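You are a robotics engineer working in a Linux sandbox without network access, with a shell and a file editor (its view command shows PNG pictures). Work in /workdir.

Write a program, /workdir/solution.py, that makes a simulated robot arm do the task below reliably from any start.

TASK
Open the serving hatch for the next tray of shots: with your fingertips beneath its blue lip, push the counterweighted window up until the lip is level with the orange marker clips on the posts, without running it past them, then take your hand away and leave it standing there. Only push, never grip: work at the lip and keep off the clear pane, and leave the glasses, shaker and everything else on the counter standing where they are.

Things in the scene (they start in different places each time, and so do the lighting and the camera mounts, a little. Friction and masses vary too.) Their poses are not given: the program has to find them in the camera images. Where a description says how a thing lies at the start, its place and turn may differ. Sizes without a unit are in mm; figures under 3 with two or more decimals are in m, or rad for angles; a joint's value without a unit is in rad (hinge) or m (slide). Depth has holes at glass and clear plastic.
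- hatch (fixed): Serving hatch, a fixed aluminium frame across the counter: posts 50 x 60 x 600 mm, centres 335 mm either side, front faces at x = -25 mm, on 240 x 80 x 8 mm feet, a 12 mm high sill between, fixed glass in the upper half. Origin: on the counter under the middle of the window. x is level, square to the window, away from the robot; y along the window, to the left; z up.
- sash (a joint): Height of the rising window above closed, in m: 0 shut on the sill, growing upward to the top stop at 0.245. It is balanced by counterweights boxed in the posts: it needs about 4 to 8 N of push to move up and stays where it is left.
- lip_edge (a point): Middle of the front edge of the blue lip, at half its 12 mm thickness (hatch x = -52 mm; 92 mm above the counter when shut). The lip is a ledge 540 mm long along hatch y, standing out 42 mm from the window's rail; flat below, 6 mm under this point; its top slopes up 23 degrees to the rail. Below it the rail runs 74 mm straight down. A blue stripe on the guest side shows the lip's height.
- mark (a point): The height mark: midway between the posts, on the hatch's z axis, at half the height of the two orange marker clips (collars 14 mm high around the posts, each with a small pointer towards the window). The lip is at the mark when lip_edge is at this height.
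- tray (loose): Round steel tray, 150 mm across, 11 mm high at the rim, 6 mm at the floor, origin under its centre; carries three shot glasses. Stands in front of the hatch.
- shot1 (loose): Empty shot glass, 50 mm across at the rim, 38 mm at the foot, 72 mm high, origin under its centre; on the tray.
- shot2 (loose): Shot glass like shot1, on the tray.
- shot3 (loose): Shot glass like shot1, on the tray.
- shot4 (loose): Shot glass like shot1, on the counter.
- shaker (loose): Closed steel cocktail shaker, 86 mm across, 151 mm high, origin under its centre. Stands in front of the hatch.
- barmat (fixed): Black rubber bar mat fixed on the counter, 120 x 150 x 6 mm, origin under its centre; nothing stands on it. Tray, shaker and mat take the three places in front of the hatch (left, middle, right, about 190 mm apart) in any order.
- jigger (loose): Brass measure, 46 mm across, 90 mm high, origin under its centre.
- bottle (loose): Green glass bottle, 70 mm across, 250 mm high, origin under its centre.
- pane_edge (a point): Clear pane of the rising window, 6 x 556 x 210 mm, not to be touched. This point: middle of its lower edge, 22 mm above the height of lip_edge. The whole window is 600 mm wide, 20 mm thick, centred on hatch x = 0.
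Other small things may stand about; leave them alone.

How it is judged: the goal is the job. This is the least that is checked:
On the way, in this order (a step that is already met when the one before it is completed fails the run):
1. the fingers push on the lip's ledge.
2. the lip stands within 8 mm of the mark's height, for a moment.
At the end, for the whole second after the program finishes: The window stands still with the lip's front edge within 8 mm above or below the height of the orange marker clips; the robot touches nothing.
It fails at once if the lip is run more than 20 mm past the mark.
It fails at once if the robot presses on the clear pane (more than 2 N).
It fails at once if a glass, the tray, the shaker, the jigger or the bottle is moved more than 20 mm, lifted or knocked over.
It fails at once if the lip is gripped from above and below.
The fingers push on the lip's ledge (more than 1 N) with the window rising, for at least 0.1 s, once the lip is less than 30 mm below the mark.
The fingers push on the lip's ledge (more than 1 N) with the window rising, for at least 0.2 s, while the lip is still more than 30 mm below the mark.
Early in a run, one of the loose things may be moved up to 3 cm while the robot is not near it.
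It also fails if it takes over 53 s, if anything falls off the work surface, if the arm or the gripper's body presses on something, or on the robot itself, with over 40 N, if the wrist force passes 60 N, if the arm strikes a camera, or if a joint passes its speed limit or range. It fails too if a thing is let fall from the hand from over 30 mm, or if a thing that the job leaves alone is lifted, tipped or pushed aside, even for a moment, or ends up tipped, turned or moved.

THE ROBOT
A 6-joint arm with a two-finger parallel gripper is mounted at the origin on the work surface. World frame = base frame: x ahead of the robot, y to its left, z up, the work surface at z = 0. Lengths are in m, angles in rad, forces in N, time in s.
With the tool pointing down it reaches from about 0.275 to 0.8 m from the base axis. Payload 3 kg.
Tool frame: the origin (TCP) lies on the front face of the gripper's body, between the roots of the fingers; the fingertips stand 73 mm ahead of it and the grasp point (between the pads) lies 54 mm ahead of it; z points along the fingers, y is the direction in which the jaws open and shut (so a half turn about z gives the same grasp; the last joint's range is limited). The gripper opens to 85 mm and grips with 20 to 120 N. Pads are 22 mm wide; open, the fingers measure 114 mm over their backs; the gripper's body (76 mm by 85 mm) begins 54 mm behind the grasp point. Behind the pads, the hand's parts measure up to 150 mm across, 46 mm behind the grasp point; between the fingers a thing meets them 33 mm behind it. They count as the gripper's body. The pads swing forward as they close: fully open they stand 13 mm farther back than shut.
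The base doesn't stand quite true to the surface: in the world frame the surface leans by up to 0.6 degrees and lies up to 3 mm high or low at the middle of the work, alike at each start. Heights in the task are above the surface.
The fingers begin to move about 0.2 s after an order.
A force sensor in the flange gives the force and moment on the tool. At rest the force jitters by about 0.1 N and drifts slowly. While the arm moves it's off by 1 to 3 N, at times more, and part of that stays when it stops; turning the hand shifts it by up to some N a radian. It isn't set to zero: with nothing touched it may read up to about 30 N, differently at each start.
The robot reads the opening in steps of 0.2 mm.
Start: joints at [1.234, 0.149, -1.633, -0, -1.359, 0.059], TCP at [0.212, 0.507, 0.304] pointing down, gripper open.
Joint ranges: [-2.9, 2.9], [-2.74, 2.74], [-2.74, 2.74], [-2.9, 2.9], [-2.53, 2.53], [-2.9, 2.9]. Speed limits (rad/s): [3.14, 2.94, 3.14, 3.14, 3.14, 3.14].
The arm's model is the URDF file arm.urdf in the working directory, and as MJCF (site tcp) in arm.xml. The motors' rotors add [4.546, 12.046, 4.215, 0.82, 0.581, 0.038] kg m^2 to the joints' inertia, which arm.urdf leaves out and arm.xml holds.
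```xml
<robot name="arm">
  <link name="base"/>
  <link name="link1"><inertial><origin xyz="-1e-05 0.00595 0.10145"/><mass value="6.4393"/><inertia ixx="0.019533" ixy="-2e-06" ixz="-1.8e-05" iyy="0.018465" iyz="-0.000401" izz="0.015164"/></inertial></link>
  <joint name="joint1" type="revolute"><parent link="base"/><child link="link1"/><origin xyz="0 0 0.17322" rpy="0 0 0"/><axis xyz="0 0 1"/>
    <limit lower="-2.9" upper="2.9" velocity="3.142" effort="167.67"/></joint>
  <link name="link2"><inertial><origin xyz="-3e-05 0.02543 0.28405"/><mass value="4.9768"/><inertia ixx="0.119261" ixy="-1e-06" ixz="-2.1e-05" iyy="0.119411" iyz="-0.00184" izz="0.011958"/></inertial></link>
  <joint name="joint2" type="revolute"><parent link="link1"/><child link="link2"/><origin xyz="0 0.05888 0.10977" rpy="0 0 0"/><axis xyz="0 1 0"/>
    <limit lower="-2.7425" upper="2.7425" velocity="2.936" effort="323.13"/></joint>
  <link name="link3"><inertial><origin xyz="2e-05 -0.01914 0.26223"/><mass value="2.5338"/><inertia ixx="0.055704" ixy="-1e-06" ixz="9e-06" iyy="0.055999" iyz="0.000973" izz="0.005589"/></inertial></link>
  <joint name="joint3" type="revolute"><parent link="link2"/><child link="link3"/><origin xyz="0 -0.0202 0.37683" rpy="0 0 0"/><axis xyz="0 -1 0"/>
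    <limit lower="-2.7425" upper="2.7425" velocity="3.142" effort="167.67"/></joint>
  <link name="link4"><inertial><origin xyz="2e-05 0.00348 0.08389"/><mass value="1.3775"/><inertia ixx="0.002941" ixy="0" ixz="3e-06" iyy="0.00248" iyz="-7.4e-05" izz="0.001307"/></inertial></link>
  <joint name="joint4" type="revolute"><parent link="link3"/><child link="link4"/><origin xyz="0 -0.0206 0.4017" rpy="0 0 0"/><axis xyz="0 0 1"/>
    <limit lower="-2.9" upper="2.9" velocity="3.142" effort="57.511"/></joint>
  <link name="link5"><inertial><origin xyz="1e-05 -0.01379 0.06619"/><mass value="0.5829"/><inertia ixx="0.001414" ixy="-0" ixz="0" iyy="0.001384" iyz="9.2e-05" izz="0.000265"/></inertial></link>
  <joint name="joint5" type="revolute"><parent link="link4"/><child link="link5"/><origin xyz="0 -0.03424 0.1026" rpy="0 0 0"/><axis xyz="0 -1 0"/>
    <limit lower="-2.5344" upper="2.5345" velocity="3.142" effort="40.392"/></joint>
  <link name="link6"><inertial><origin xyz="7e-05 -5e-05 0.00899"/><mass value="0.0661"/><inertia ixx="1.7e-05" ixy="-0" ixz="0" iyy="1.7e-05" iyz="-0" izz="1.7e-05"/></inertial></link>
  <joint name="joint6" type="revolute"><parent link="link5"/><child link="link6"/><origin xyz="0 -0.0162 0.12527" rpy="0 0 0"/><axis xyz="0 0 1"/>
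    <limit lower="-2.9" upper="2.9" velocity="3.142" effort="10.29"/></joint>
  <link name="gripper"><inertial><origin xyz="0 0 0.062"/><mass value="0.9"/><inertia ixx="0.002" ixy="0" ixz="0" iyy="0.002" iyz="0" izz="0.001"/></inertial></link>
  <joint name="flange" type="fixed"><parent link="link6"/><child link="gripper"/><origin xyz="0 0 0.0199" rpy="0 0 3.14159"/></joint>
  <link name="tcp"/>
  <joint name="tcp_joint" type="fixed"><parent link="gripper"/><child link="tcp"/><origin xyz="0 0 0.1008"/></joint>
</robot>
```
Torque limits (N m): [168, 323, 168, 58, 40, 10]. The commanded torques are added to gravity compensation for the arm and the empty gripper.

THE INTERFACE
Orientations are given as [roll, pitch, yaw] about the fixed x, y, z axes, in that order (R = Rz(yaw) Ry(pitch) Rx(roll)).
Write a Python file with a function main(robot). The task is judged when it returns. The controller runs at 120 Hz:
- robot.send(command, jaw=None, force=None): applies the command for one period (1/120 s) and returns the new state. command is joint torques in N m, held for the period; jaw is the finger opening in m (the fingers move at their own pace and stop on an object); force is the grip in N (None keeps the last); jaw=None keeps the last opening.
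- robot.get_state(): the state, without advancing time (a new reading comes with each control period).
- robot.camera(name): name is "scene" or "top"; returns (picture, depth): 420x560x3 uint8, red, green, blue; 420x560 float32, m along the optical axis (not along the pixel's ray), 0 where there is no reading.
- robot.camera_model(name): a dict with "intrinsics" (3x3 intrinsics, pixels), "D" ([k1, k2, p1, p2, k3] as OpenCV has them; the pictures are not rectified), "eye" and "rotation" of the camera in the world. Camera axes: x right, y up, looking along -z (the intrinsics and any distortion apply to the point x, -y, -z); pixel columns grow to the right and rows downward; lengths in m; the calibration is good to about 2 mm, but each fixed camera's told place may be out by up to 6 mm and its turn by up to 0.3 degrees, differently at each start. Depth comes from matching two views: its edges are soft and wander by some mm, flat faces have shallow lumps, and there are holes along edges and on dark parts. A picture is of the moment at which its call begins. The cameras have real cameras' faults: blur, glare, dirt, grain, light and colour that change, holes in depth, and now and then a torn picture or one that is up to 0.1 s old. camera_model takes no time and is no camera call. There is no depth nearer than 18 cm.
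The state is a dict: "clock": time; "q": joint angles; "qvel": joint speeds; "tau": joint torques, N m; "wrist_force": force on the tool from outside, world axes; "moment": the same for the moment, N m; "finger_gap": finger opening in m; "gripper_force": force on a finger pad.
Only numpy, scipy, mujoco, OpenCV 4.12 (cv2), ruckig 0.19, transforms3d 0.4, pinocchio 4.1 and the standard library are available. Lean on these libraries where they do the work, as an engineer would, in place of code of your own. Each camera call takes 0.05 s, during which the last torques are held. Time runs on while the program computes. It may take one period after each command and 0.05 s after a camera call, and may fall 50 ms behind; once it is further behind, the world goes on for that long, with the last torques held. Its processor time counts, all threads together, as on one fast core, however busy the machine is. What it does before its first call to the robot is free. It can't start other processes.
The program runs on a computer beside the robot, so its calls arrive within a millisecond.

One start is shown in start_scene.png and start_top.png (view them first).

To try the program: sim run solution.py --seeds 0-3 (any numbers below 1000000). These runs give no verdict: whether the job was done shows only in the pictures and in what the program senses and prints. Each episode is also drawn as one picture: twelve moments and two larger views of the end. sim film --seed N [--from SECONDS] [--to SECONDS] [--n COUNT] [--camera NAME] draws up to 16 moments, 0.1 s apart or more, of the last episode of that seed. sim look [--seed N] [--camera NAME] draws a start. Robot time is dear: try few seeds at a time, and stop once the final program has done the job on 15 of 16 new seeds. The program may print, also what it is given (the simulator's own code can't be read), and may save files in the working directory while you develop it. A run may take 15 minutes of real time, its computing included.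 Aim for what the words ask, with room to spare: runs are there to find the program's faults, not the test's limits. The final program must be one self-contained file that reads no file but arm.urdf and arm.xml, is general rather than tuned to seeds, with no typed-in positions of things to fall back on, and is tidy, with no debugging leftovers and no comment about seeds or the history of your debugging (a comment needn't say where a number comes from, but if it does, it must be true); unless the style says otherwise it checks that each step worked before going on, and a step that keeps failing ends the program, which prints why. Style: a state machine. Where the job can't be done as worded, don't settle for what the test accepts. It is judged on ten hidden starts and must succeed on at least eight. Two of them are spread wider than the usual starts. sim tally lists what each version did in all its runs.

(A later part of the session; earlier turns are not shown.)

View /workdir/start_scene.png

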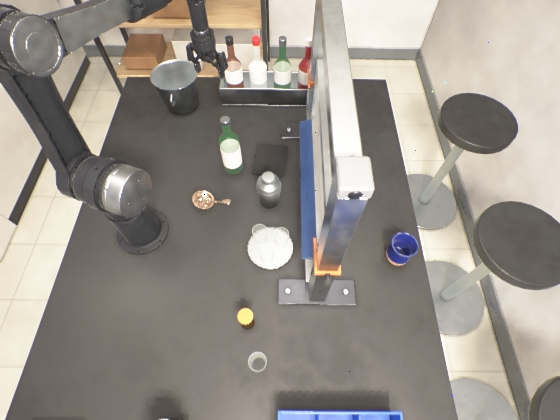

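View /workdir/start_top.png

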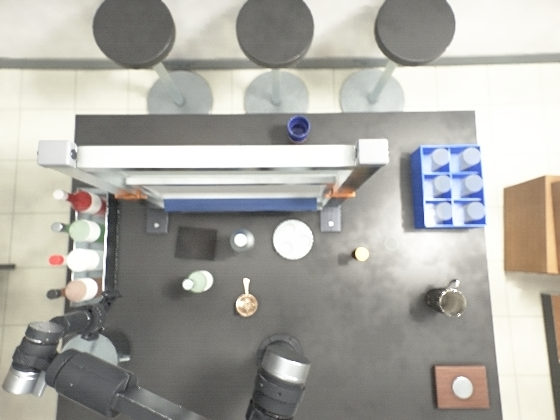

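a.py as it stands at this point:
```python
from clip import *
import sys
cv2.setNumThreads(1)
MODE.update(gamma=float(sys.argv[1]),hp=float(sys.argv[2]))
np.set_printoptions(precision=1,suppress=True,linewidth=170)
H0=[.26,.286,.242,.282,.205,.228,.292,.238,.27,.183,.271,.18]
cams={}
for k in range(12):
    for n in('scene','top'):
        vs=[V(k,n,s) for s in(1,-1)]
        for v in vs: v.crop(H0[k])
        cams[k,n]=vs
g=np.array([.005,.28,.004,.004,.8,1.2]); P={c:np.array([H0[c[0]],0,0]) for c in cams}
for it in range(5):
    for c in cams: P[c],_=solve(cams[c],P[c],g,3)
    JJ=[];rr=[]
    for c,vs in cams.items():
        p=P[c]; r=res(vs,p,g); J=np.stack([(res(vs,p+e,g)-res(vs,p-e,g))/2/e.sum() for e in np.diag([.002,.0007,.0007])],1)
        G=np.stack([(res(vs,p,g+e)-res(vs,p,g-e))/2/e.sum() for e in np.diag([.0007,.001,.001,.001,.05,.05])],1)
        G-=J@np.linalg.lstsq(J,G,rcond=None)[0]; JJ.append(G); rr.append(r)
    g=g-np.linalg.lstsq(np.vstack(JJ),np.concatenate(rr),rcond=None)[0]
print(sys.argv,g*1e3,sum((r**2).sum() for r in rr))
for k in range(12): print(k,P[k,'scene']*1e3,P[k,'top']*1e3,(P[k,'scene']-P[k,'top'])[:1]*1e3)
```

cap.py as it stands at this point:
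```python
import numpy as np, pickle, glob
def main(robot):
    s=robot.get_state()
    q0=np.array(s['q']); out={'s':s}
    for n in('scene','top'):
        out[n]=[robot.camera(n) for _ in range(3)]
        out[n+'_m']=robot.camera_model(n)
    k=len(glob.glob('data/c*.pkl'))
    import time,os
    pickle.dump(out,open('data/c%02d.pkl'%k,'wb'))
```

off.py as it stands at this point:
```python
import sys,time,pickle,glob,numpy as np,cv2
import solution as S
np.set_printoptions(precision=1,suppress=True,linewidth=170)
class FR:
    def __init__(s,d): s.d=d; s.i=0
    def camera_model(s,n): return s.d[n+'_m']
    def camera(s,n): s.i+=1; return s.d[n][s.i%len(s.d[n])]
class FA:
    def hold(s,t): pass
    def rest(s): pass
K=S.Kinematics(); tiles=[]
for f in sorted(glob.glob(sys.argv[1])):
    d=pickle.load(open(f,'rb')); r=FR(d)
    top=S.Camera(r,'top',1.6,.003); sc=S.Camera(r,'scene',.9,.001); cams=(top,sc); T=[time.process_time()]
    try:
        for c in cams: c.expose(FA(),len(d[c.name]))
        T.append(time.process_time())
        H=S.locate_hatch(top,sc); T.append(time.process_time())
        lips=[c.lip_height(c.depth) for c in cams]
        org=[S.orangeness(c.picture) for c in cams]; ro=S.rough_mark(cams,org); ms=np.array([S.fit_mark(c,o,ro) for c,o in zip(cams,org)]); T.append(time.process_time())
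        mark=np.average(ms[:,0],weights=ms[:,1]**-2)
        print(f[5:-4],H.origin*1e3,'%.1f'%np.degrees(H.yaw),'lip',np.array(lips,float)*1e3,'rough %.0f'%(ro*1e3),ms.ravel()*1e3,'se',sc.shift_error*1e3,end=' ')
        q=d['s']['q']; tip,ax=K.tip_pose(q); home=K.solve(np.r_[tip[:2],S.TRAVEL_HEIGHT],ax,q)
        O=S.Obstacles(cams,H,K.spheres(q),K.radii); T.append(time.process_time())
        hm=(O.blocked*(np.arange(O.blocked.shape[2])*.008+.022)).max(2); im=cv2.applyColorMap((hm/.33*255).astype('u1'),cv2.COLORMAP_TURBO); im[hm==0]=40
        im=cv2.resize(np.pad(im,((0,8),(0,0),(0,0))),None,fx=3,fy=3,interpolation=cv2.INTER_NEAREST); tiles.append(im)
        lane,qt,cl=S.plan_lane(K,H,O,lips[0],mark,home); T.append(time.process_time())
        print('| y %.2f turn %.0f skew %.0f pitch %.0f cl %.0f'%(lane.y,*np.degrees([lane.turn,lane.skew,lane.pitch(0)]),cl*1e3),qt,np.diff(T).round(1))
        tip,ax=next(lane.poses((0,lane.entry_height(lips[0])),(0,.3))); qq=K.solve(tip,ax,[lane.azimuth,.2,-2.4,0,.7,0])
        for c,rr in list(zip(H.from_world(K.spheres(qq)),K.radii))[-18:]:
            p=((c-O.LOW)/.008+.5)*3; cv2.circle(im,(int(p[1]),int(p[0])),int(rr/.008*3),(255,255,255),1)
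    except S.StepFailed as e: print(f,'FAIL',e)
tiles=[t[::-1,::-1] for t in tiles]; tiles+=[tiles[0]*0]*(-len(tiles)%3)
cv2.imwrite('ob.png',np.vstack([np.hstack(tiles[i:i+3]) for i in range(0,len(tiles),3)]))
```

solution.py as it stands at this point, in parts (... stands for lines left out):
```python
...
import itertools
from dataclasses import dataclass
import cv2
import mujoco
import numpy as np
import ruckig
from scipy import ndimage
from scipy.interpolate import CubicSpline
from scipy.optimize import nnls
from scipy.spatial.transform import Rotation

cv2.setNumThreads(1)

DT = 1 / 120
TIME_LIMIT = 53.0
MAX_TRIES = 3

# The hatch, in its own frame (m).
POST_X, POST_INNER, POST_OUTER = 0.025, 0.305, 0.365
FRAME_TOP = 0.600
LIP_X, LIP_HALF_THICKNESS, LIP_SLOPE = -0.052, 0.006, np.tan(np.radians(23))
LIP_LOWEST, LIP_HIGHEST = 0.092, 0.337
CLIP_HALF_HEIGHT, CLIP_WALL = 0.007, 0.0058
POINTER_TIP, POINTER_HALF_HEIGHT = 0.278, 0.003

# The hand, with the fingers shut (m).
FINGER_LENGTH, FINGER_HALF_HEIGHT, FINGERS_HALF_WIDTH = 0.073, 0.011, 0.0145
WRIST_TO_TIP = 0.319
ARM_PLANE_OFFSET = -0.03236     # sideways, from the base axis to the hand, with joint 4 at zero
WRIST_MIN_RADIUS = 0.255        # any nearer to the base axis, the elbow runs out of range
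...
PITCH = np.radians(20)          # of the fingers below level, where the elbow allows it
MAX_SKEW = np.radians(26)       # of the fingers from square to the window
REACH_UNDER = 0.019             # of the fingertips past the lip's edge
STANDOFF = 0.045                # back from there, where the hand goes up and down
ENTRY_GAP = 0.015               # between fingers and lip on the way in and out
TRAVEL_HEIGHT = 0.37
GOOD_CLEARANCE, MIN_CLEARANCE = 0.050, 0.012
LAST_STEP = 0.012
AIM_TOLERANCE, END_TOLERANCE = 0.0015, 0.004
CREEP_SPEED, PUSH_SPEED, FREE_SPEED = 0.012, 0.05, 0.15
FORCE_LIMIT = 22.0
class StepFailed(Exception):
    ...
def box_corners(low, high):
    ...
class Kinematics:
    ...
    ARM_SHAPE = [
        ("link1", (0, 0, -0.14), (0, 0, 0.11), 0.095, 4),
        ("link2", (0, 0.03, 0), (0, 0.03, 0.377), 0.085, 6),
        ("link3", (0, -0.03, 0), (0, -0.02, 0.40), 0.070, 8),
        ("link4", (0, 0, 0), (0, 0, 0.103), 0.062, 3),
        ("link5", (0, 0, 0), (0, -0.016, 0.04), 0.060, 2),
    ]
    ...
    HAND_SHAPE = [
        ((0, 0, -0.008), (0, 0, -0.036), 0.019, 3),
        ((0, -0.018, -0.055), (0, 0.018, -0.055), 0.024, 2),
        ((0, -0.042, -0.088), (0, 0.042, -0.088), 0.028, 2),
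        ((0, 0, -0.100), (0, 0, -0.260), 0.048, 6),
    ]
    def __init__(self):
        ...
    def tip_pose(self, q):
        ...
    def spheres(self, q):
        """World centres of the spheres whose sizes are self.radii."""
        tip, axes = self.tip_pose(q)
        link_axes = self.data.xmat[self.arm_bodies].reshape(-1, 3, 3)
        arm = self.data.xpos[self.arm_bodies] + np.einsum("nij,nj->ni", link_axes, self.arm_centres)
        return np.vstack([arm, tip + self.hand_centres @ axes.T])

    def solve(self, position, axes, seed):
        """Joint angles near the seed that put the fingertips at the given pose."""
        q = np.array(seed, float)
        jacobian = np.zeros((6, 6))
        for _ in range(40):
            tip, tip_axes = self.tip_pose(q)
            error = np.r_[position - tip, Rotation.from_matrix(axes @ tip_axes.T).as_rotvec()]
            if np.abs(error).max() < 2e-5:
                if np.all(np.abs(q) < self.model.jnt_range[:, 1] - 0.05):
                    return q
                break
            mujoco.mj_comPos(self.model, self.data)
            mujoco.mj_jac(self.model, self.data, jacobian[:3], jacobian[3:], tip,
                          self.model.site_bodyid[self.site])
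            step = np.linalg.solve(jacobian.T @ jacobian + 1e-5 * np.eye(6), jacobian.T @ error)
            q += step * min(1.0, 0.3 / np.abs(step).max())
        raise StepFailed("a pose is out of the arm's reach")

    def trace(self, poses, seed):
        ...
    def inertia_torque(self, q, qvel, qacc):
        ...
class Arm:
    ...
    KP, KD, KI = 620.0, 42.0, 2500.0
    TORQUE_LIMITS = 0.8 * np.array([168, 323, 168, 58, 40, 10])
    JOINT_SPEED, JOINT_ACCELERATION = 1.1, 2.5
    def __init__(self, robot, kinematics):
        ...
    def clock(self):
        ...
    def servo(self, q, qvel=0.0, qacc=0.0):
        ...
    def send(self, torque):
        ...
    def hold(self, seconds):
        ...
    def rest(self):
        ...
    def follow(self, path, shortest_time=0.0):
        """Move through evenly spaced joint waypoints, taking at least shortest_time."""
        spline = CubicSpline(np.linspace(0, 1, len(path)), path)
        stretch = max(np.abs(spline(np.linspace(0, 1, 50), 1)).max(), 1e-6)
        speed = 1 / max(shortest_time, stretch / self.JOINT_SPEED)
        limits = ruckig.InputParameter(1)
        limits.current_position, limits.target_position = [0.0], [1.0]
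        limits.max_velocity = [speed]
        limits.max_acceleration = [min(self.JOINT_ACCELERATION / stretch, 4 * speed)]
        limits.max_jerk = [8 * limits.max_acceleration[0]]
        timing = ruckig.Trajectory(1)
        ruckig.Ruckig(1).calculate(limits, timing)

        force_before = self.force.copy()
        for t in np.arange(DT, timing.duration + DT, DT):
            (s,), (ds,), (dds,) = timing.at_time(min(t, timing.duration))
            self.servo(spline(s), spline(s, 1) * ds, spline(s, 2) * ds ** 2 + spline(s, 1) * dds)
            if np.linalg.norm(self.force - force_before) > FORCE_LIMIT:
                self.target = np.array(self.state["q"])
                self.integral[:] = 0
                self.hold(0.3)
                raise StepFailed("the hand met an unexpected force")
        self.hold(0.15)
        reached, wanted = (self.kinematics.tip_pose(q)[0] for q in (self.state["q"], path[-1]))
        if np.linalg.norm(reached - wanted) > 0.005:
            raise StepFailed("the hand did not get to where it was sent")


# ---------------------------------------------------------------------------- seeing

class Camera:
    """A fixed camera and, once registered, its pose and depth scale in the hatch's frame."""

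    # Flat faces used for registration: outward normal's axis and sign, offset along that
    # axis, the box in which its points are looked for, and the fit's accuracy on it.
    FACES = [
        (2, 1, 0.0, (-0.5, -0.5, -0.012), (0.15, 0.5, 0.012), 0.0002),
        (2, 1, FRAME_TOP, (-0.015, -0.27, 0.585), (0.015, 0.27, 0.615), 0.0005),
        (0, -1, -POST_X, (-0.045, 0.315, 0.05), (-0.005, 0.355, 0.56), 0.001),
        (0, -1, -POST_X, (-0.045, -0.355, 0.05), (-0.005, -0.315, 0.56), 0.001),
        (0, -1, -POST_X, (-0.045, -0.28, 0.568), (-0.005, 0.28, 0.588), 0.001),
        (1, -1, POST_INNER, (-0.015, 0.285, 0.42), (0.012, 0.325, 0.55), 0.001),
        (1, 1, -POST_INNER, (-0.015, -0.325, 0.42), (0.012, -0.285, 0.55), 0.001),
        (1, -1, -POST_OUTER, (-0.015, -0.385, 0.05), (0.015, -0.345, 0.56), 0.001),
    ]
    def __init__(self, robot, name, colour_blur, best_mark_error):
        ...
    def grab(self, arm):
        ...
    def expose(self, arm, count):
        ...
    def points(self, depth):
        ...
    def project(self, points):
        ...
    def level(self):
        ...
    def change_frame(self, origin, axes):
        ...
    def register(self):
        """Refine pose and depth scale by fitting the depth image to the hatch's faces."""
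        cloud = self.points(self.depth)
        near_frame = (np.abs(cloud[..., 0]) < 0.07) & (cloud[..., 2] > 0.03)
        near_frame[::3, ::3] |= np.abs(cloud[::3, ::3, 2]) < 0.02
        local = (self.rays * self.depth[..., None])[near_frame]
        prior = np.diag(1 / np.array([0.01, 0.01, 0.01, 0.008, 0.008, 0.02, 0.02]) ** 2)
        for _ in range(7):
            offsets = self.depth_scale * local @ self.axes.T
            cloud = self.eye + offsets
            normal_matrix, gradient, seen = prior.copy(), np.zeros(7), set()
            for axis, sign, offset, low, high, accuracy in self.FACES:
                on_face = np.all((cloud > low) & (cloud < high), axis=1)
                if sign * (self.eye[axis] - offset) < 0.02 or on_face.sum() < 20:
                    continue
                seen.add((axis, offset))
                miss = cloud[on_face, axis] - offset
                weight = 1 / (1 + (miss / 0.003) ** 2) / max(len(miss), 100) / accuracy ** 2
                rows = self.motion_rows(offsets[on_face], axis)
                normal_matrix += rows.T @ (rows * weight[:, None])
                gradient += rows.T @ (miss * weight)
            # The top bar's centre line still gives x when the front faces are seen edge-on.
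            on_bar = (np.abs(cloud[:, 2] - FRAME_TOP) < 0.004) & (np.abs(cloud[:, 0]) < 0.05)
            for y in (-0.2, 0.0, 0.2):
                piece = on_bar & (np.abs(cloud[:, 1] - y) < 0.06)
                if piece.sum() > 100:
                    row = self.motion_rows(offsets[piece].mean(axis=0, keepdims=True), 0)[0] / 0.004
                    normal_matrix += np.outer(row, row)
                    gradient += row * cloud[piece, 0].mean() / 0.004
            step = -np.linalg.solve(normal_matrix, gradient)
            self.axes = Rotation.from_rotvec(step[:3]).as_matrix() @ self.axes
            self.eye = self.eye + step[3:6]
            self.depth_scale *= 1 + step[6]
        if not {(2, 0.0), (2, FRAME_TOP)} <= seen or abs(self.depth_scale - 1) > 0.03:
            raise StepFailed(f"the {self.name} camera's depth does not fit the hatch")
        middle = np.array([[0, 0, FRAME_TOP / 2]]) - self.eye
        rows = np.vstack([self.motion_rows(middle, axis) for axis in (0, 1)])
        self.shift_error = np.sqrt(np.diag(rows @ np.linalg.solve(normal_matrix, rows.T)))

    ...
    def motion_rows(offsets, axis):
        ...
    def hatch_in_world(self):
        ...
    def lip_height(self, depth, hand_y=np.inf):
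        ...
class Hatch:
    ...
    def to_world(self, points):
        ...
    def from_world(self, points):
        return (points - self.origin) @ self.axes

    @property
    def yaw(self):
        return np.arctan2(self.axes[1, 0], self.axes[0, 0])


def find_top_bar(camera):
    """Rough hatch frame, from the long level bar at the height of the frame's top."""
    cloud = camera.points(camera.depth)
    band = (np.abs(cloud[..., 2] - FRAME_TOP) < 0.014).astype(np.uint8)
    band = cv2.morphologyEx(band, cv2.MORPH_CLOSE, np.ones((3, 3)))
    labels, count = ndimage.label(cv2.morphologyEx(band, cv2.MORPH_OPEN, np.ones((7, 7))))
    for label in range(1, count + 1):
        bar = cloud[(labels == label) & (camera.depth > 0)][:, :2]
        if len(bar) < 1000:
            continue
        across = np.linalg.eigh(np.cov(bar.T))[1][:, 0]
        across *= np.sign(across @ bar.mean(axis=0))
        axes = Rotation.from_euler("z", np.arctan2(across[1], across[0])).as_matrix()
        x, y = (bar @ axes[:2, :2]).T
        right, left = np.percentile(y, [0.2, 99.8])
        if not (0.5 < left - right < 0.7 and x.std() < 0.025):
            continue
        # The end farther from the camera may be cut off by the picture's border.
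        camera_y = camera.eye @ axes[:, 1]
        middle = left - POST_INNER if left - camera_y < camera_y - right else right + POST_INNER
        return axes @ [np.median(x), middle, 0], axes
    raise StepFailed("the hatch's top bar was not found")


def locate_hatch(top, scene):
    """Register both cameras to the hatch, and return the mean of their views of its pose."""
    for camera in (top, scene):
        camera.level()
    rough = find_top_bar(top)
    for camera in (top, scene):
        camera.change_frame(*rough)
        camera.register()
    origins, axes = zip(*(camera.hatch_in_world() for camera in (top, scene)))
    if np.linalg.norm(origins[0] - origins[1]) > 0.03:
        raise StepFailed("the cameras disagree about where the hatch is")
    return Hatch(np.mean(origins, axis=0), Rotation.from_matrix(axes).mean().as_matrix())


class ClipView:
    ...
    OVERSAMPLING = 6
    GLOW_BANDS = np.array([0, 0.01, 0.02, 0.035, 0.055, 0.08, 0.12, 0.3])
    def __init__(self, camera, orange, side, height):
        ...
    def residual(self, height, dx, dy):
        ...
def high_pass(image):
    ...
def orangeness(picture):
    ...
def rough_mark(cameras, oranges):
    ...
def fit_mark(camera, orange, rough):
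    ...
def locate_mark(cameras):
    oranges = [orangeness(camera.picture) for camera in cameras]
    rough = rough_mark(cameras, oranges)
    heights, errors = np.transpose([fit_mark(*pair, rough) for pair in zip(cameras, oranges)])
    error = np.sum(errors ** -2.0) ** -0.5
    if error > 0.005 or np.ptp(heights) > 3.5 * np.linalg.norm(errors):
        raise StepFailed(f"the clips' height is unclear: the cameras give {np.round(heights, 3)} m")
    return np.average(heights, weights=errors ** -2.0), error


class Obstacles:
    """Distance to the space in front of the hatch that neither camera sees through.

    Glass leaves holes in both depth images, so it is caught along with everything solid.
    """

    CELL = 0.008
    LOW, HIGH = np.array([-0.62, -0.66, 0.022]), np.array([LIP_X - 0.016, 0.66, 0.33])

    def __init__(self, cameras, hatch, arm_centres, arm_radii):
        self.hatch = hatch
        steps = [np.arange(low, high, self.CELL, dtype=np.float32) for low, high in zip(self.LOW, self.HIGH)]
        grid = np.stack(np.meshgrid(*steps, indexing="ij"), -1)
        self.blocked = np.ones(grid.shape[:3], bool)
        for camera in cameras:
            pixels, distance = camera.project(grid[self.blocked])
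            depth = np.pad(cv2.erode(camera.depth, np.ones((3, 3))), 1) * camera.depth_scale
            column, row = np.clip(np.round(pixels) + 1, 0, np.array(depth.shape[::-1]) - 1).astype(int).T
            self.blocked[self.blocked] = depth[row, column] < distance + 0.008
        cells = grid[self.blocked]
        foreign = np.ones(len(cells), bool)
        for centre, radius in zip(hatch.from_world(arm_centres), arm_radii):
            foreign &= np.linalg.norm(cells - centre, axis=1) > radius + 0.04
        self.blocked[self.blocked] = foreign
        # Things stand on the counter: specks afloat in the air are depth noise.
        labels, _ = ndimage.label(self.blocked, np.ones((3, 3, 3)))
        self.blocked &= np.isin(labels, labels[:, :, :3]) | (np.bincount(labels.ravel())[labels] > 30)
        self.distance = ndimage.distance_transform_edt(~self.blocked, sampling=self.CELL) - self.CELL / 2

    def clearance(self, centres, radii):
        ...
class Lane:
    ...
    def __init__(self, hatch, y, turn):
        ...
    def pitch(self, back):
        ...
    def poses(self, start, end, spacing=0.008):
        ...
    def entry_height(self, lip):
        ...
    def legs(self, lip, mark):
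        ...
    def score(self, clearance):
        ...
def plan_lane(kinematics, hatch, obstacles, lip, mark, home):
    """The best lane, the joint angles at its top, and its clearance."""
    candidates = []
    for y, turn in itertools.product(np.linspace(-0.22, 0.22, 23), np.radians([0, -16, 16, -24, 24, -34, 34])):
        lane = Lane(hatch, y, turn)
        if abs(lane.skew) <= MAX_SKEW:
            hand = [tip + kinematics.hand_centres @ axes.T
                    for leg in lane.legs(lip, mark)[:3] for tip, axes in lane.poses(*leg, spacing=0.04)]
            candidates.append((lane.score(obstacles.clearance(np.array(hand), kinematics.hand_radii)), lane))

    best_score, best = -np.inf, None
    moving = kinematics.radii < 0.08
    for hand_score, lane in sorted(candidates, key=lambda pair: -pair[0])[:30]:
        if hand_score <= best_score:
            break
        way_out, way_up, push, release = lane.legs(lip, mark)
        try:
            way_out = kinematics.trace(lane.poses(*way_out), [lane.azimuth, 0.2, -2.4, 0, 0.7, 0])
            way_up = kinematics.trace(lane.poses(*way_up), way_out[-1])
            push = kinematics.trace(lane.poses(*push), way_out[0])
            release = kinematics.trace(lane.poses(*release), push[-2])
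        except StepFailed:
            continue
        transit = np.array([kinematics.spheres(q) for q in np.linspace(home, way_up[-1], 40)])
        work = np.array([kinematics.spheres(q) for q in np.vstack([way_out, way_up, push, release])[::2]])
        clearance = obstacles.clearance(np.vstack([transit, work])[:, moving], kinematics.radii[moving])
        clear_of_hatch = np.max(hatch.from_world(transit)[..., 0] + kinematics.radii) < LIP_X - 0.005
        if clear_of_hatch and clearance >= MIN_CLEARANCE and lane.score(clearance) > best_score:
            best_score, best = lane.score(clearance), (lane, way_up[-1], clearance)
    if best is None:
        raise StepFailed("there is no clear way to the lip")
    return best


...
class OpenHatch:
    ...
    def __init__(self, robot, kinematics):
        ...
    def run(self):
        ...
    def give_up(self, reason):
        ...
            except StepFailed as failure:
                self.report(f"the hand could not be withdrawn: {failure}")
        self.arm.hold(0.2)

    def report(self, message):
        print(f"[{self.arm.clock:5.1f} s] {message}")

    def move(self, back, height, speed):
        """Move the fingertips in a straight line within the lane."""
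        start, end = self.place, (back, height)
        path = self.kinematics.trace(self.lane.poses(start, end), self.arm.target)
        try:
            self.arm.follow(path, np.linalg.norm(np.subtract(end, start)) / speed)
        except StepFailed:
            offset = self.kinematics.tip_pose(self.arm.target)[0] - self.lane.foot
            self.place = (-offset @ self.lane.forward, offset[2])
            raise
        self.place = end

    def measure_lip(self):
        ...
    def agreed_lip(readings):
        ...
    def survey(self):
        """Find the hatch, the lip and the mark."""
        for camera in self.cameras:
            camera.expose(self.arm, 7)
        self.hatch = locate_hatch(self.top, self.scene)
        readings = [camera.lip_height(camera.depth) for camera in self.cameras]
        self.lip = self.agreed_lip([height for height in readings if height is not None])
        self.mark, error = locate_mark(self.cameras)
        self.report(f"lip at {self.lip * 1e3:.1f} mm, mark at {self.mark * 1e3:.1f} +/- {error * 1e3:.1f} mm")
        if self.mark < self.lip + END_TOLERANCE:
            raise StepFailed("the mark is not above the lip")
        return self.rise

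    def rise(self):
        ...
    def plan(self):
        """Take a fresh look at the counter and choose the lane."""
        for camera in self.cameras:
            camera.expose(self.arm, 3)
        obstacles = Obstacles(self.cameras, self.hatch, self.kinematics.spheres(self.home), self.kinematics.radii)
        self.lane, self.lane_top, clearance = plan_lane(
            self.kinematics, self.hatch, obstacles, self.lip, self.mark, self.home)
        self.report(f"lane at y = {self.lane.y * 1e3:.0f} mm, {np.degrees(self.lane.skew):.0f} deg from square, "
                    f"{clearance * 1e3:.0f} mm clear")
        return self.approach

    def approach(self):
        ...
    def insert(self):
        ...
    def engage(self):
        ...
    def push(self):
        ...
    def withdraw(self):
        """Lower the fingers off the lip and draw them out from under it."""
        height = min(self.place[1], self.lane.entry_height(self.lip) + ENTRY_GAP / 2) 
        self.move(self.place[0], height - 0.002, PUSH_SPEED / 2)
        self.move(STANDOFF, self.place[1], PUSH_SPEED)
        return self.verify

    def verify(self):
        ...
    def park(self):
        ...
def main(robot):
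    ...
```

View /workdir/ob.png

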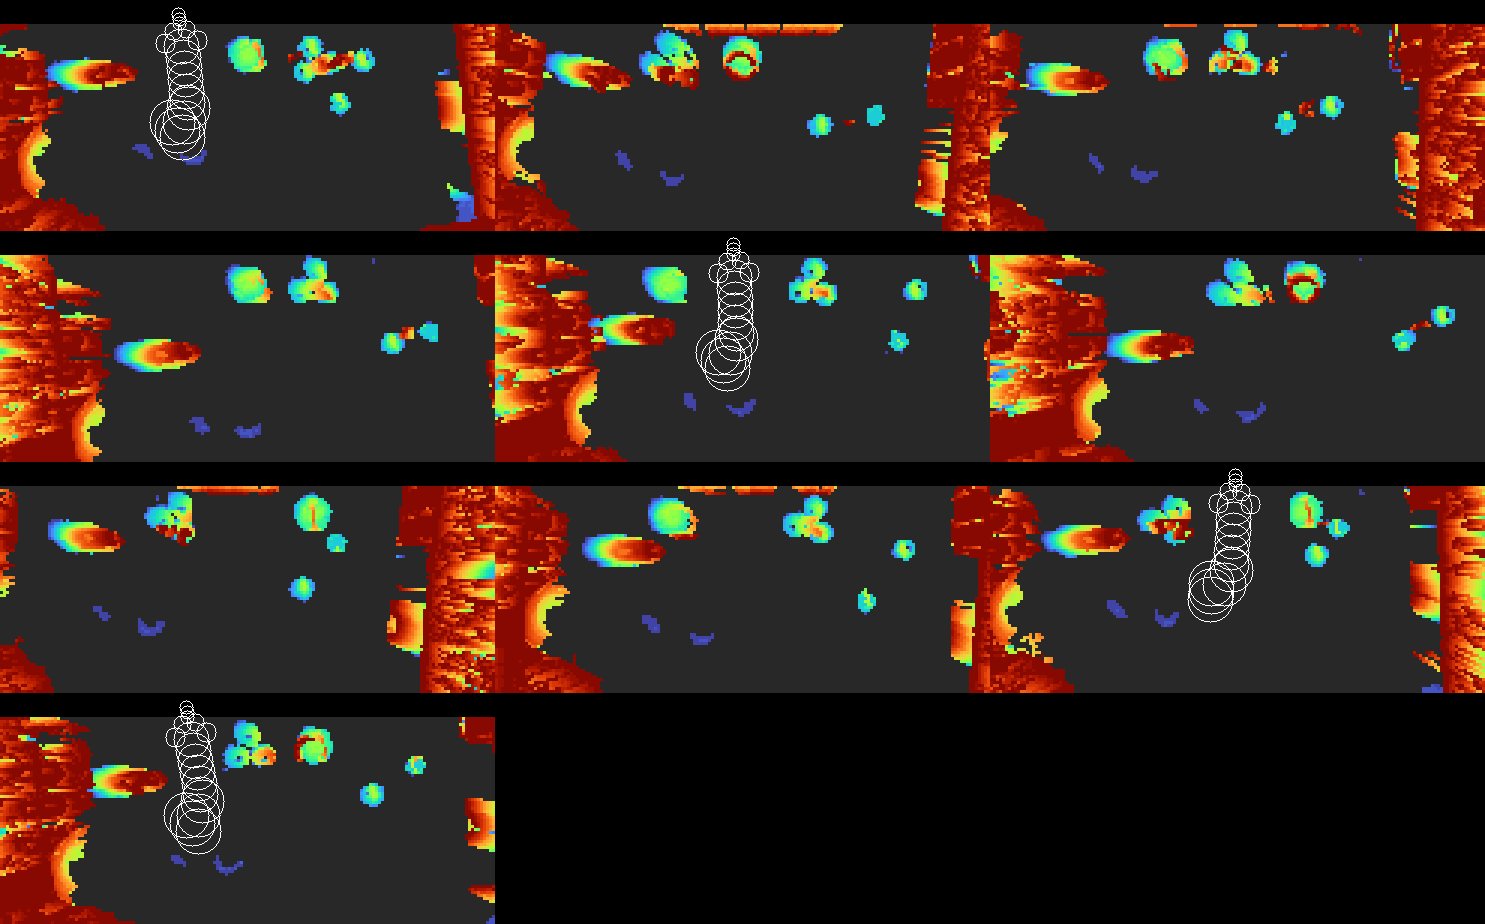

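```bash
cd /workdir; cat > a.py <<'E'
from off0 import *
from scipy import ndimage
ims=[]
for k in (9,11,5):
    d=pickle.load(open('data/c%02d.pkl'%k,'rb')); top=S.Camera(FR(d),'top',1.6,.003); top.expose(FA(),3); top.level()
    cl=top.points(top.depth); z=cl[...,2]
    print(np.nanpercentile(z[(cl[...,1]>.45)&(cl[...,0]>.3)&(cl[...,0]<.55)],[90,99,99.9]))
    band=(abs(z-.6)<.014).astype('u1'); b=cv2.morphologyEx(cv2.morphologyEx(band,cv2.MORPH_CLOSE,np.ones((3,3))),cv2.MORPH_OPEN,np.ones((7,7)))
    ims.append(band*100+b*150)
    print(np.nanmedian(z[b>0]), np.nanpercentile(z[b>0],[0,100]))
cv2.imwrite('r.png',np.hstack(ims))
E
sed -n '1,/^K=S/p' off.py > off0.py; python3 a.py
```

View /workdir/r.png

```text
[0.1 0.3 0.3]
0.5996121660066974 [0.6 0.6]
[0.1 0.3 0.3]
0.5964761705454646 [0.6 0.6]
[0.1 0.3 0.3]
0.6004800008029477 [0.6 0.6]
```

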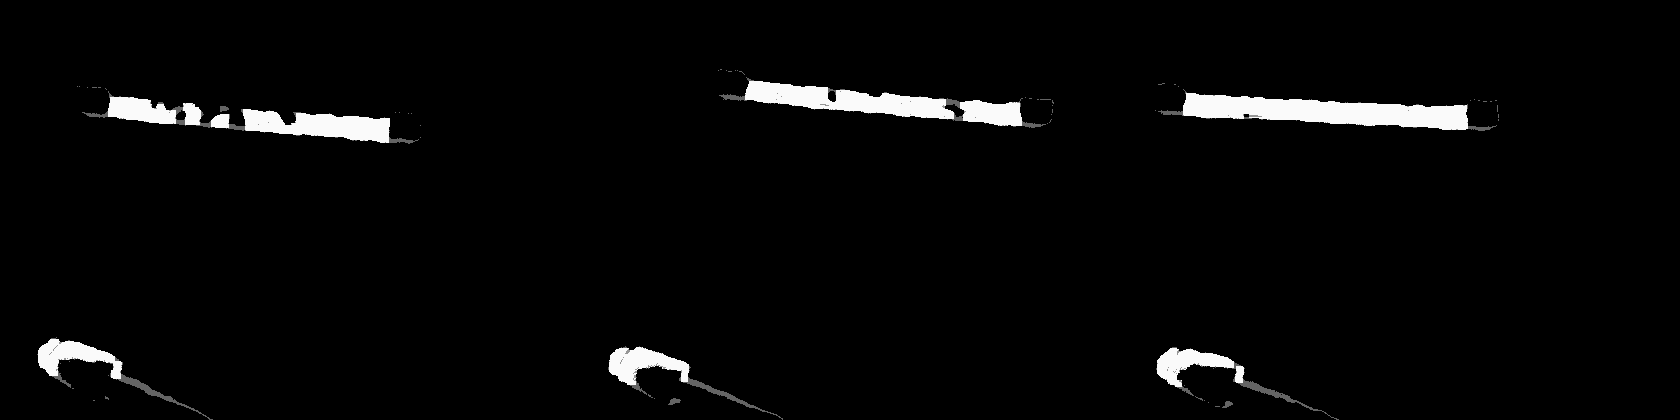

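```bash
cd /workdir; cat > p.py <<'E'
import re
s=open('solution.py').read()
a=s.index('def find_top_bar'); b=s.index('    for camera in (top, scene):\n        camera.change_frame')
s=s[:a]+'''def rough_hatch(cameras, is_arm):
    """Rough hatch frame, by voting for the frame's front plane and then for its two posts."""
    cloud = np.vstack([camera.points(camera.depth).reshape(-1, 3) for camera in cameras])
    cloud = cloud[(cloud[:, 2] > 0.45) & (cloud[:, 2] < FRAME_TOP - 0.015)]
    cloud = cloud[~is_arm(cloud)]
    cloud = np.unique(np.round(cloud / 0.004), axis=0) * 0.004
    bins = np.arange(-1.2, 1.2, 0.002)

    def vote(values, pattern):
        votes = np.convolve(np.histogram(values, bins)[0], pattern, "same")
        return votes.max(), bins[np.argmax(votes)] + 0.001

    turns = Rotation.from_euler("z", np.arange(-40, 40, 0.5)[:, None], degrees=True).as_matrix()
    axes = max(turns, key=lambda turn: vote(cloud @ turn[:, 0], np.hanning(9))[0])
    front = vote(cloud @ axes[:, 0], np.hanning(9))[1]
    x, y, z = (cloud @ axes).T
    on_posts = (x > front - 0.01) & (x < front + 2 * POST_X) & (z < FRAME_TOP - 0.05)
    span = np.abs(np.arange(-200, 201) * 0.002)
    votes, middle = vote(y[on_posts], (span > POST_INNER - 0.004) & (span < POST_OUTER + 0.004))
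    if votes < 200 or min(np.sum(y[on_posts] > middle), np.sum(y[on_posts] < middle)) < 40:
        raise StepFailed("the hatch's posts were not found")
    return axes @ [front + POST_X, middle, 0], axes


def locate_hatch(cameras, is_arm):
    """Register both cameras to the hatch, and return the mean of their views of its pose."""
    for camera in cameras:
        camera.level()
    rough = rough_hatch(cameras, is_arm)
'''+s[b:]
s=s.replace('in (top, scene)','in cameras')
s=s.replace('''        (0, -1, -POST_X, (-0.045, 0.315''','''        (2, 1, CAP_TOP, (-0.015, -0.35, 0.62), (0.015, 0.35, 0.645), 0.001),
        (0, -1, -POST_X, (-0.045, 0.315''')
s=s.replace('FRAME_TOP = 0.600','FRAME_TOP, CAP_TOP = 0.600, 0.630')
s=s.replace('''        if not {(2, 0.0), (2, FRAME_TOP)} <= seen or abs(self.depth_scale - 1) > 0.03:''','''        if (2, 0.0) not in seen or not seen & {(2, FRAME_TOP), (2, CAP_TOP)} or abs(self.depth_scale - 1) > 0.03:''')
s=s.replace('''    def solve(self, position''','''    def covers(self, q, points, margin=0.04):
        """Which of the world points lie on the arm, or within the margin of it."""
        return np.any(cdist(points, self.spheres(q)) < self.radii + margin, axis=1)

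    def solve(self, position''')
s=s.replace('from scipy.spatial.transform','from scipy.spatial.distance import cdist\nfrom scipy.spatial.transform')
s=s.replace('def __init__(self, cameras, hatch, arm_centres, arm_radii)','def __init__(self, cameras, hatch, is_arm)')
a=s.index('        cells = grid[self.blocked]'); b=s.index('        self.distance = ndimage')
s=s[:a]+'''        # Holes say nothing of height: above the glasses, keep only what stands on something.
        tall = steps[2] > self.GLASS_HEIGHT
        self.blocked[:, :, tall] = np.logical_and.accumulate(self.blocked[:, :, tall], axis=2)
        self.blocked[self.blocked] = ~is_arm(hatch.to_world(grid[self.blocked]))
        labels, _ = ndimage.label(self.blocked, np.ones((3, 3, 3)))
        self.blocked &= np.bincount(labels.ravel())[labels] > self.SPECK_CELLS
'''+s[b:]
s=s.replace('''    CELL = 0.008
''','''    CELL, SPECK_CELLS = 0.008, 5
    GLASS_HEIGHT = 0.08
''')
s=s.replace('0.66, 0.33])','0.66, 0.32])')
s=s.replace('''        clearance = obstacles.clearance(np.vstack([transit, work])[:, moving], kinematics.radii[moving])
        clear_of_hatch = np.max(hatch.from_world(transit)[..., 0] + kinematics.radii) < LIP_X - 0.005
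        if clear_of_hatch and clearance >= MIN_CLEARANCE and lane.score(clearance) > best_score:''','''        clearance, overhead = (obstacles.clearance(spheres[:, moving], kinematics.radii[moving])
                               for spheres in (work, transit))
        clear_of_hatch = np.max(hatch.from_world(transit)[..., 0] + kinematics.radii) < LIP_X
        if clear_of_hatch and min(clearance, overhead) >= MIN_CLEARANCE and lane.score(clearance) > best_score:''')
s=s.replace('locate_hatch(self.top, self.scene)','locate_hatch(self.cameras, self.is_arm)')
s=s.replace('self.hatch, self.kinematics.spheres(self.home), self.kinematics.radii)','self.hatch, self.is_arm)')
s=s.replace('''    def move(self, back''','''    def is_arm(self, points):
        return self.kinematics.covers(self.arm.state["q"], points)

    def move(self, back''')
s=s.replace("ENTRY_GAP / 2) \n","ENTRY_GAP / 2)\n")
open('solution.py','w').write(s)
s=open('off.py').read()
s=s.replace("S.locate_hatch(top,sc)","S.locate_hatch(cams,lambda p:K.covers(d['s']['q'],p))").replace("K.spheres(q),K.radii); T","lambda p:K.covers(q,p)); T")
open('off.py','w').write(s)
E
python3 p.py; export OMP_NUM_THREADS=1 OPENBLAS_NUM_THREADS=1; python3 off.py 'data/c*.pkl'
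cat > a.py <<'E'
from off0 import *
d=pickle.load(open('data/c10.pkl','rb')); ims=[]
for n in('scene','top'):
    c=S.Camera(FR(d),n,1,1); im=cv2.resize(d[n][0][0][:,:,::-1],None,fx=2,fy=2)
    p,z=c.project(K.spheres(d['s']['q']))
    for a,b,r in zip(p,z,K.radii): cv2.circle(im,tuple((a*2).astype(int).tolist()),int(2*345*r/b),(0,255,0),1)
    ims.append(im[:600,:700] if n=='scene' else im[240:,:700])
cv2.imwrite('r.png',np.hstack(ims))
E
python3 a.py
```

View /workdir/ob.png

View /workdir/r.png

```text
c00 [581.  -61.7   3.7] -6.9 lip [117.6 117.5] rough 254 [256.4   3.5 259.9   1.3] se [1.  1.2] | y 0.20 turn -24 skew 0 pitch 20 cl 83 [ 0.6 -0.6 -2.3  2.   0.7 -1.8] [0.1 0.2 0.1 0.1 0.1]
c01 [670.9  -2.3  -0.8] 6.2 lip [117.9 118.1] rough 288 [288.7   3.5 288.2   1.2] se [0.6 0.8] data/c01.pkl FAIL there is no clear way to the lip
c02 [ 651.5 -112.     1.3] 1.2 lip [127.8 128.5] rough 240 [237.2   4.2 241.2   1.9] se [0.7 0.9] data/c02.pkl FAIL there is no clear way to the lip
c03 [708.   79.    0.5] -5.8 lip [134.5 134.2] rough 280 [285.6   3.3 282.2   1.3] se [0.7 0.8] data/c03.pkl FAIL there is no clear way to the lip
c04 [657.   79.    4.5] -5.6 lip [104.8 105.1] rough 202 [200.1   3.8 198.4   1.7] se [0.6 1. ] | y 0.00 turn -16 skew 0 pitch 20 cl 59 [ 0.2 -0.5 -2.3  2.1  0.4 -2. ] [0.1 0.3 0.2 0.2 0.2]
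c05 [670.5 136.3   0.2] -2.9 lip [93.  93.2] rough 226 [227.5   3.7 229.6   1.6] se [0.6 0.8] data/c05.pkl FAIL there is no clear way to the lip
c06 [645.1 -97.7   2.4] 3.8 lip [92.1 91.3] rough 298 [287.6   4.9 293.6   1.4] se [0.6 0.9] data/c06.pkl FAIL there is no clear way to the lip
c07 [661.2  47.9   0.6] 3.8 lip [96.3 95.3] rough 232 [234.4   3.3 232.3   1.3] se [0.7 0.8] | y 0.02 turn 0 skew 5 pitch 20 cl 53 [ 0.2 -0.6 -2.4 -0.  -0.1  0. ] [0.1 0.3 0.2 0.2 0.2]
c08 [596.6 -74.4   3.1] -1.5 lip [124.8 125. ] rough 266 [265.5   3.6 268.4   1.2] se [0.6 1. ] | y -0.02 turn 0 skew -5 pitch 20 cl 61 [-0.1 -0.7 -2.3 -0.  -0.5  0. ] [0.1 0.3 0.2 0.2 0.2]
c09 [649.7  63.7   1.7] -3.7 lip [131.5 130.4] rough 182 [176.6   4.1 173.3   1.7] se [0.6 0.9] | y -0.16 turn 0 skew -2 pitch 20 cl 38 [-0.1 -0.7 -2.4 -0.  -0.1  0. ] [0.1 0.3 0.2 0.2 0.6]
c10 [641.4  37.5   3.1] -4.9 lip [111.4 112.3] rough 266 [269.8   3.4 269.5   1.3] se [0.6 0.9] | y 0.20 turn -16 skew 13 pitch 20 cl 52 [ 0.5 -0.4 -2.2  2.   0.4 -1.9] [0.1 0.3 0.2 0.2 0.2]
c11 [ 698.9 -107.7   -1.4] -6.3 lip [138.3 137.9] rough 190 [175.6   5.1 180.9   1.1] se [0.6 0.8] | y 0.22 turn -16 skew 3 pitch 20 cl 86 [ 0.3 -0.3 -2.1  1.9  0.4 -1.8] [0.1 0.3 0.2 0.1 0.2]
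```

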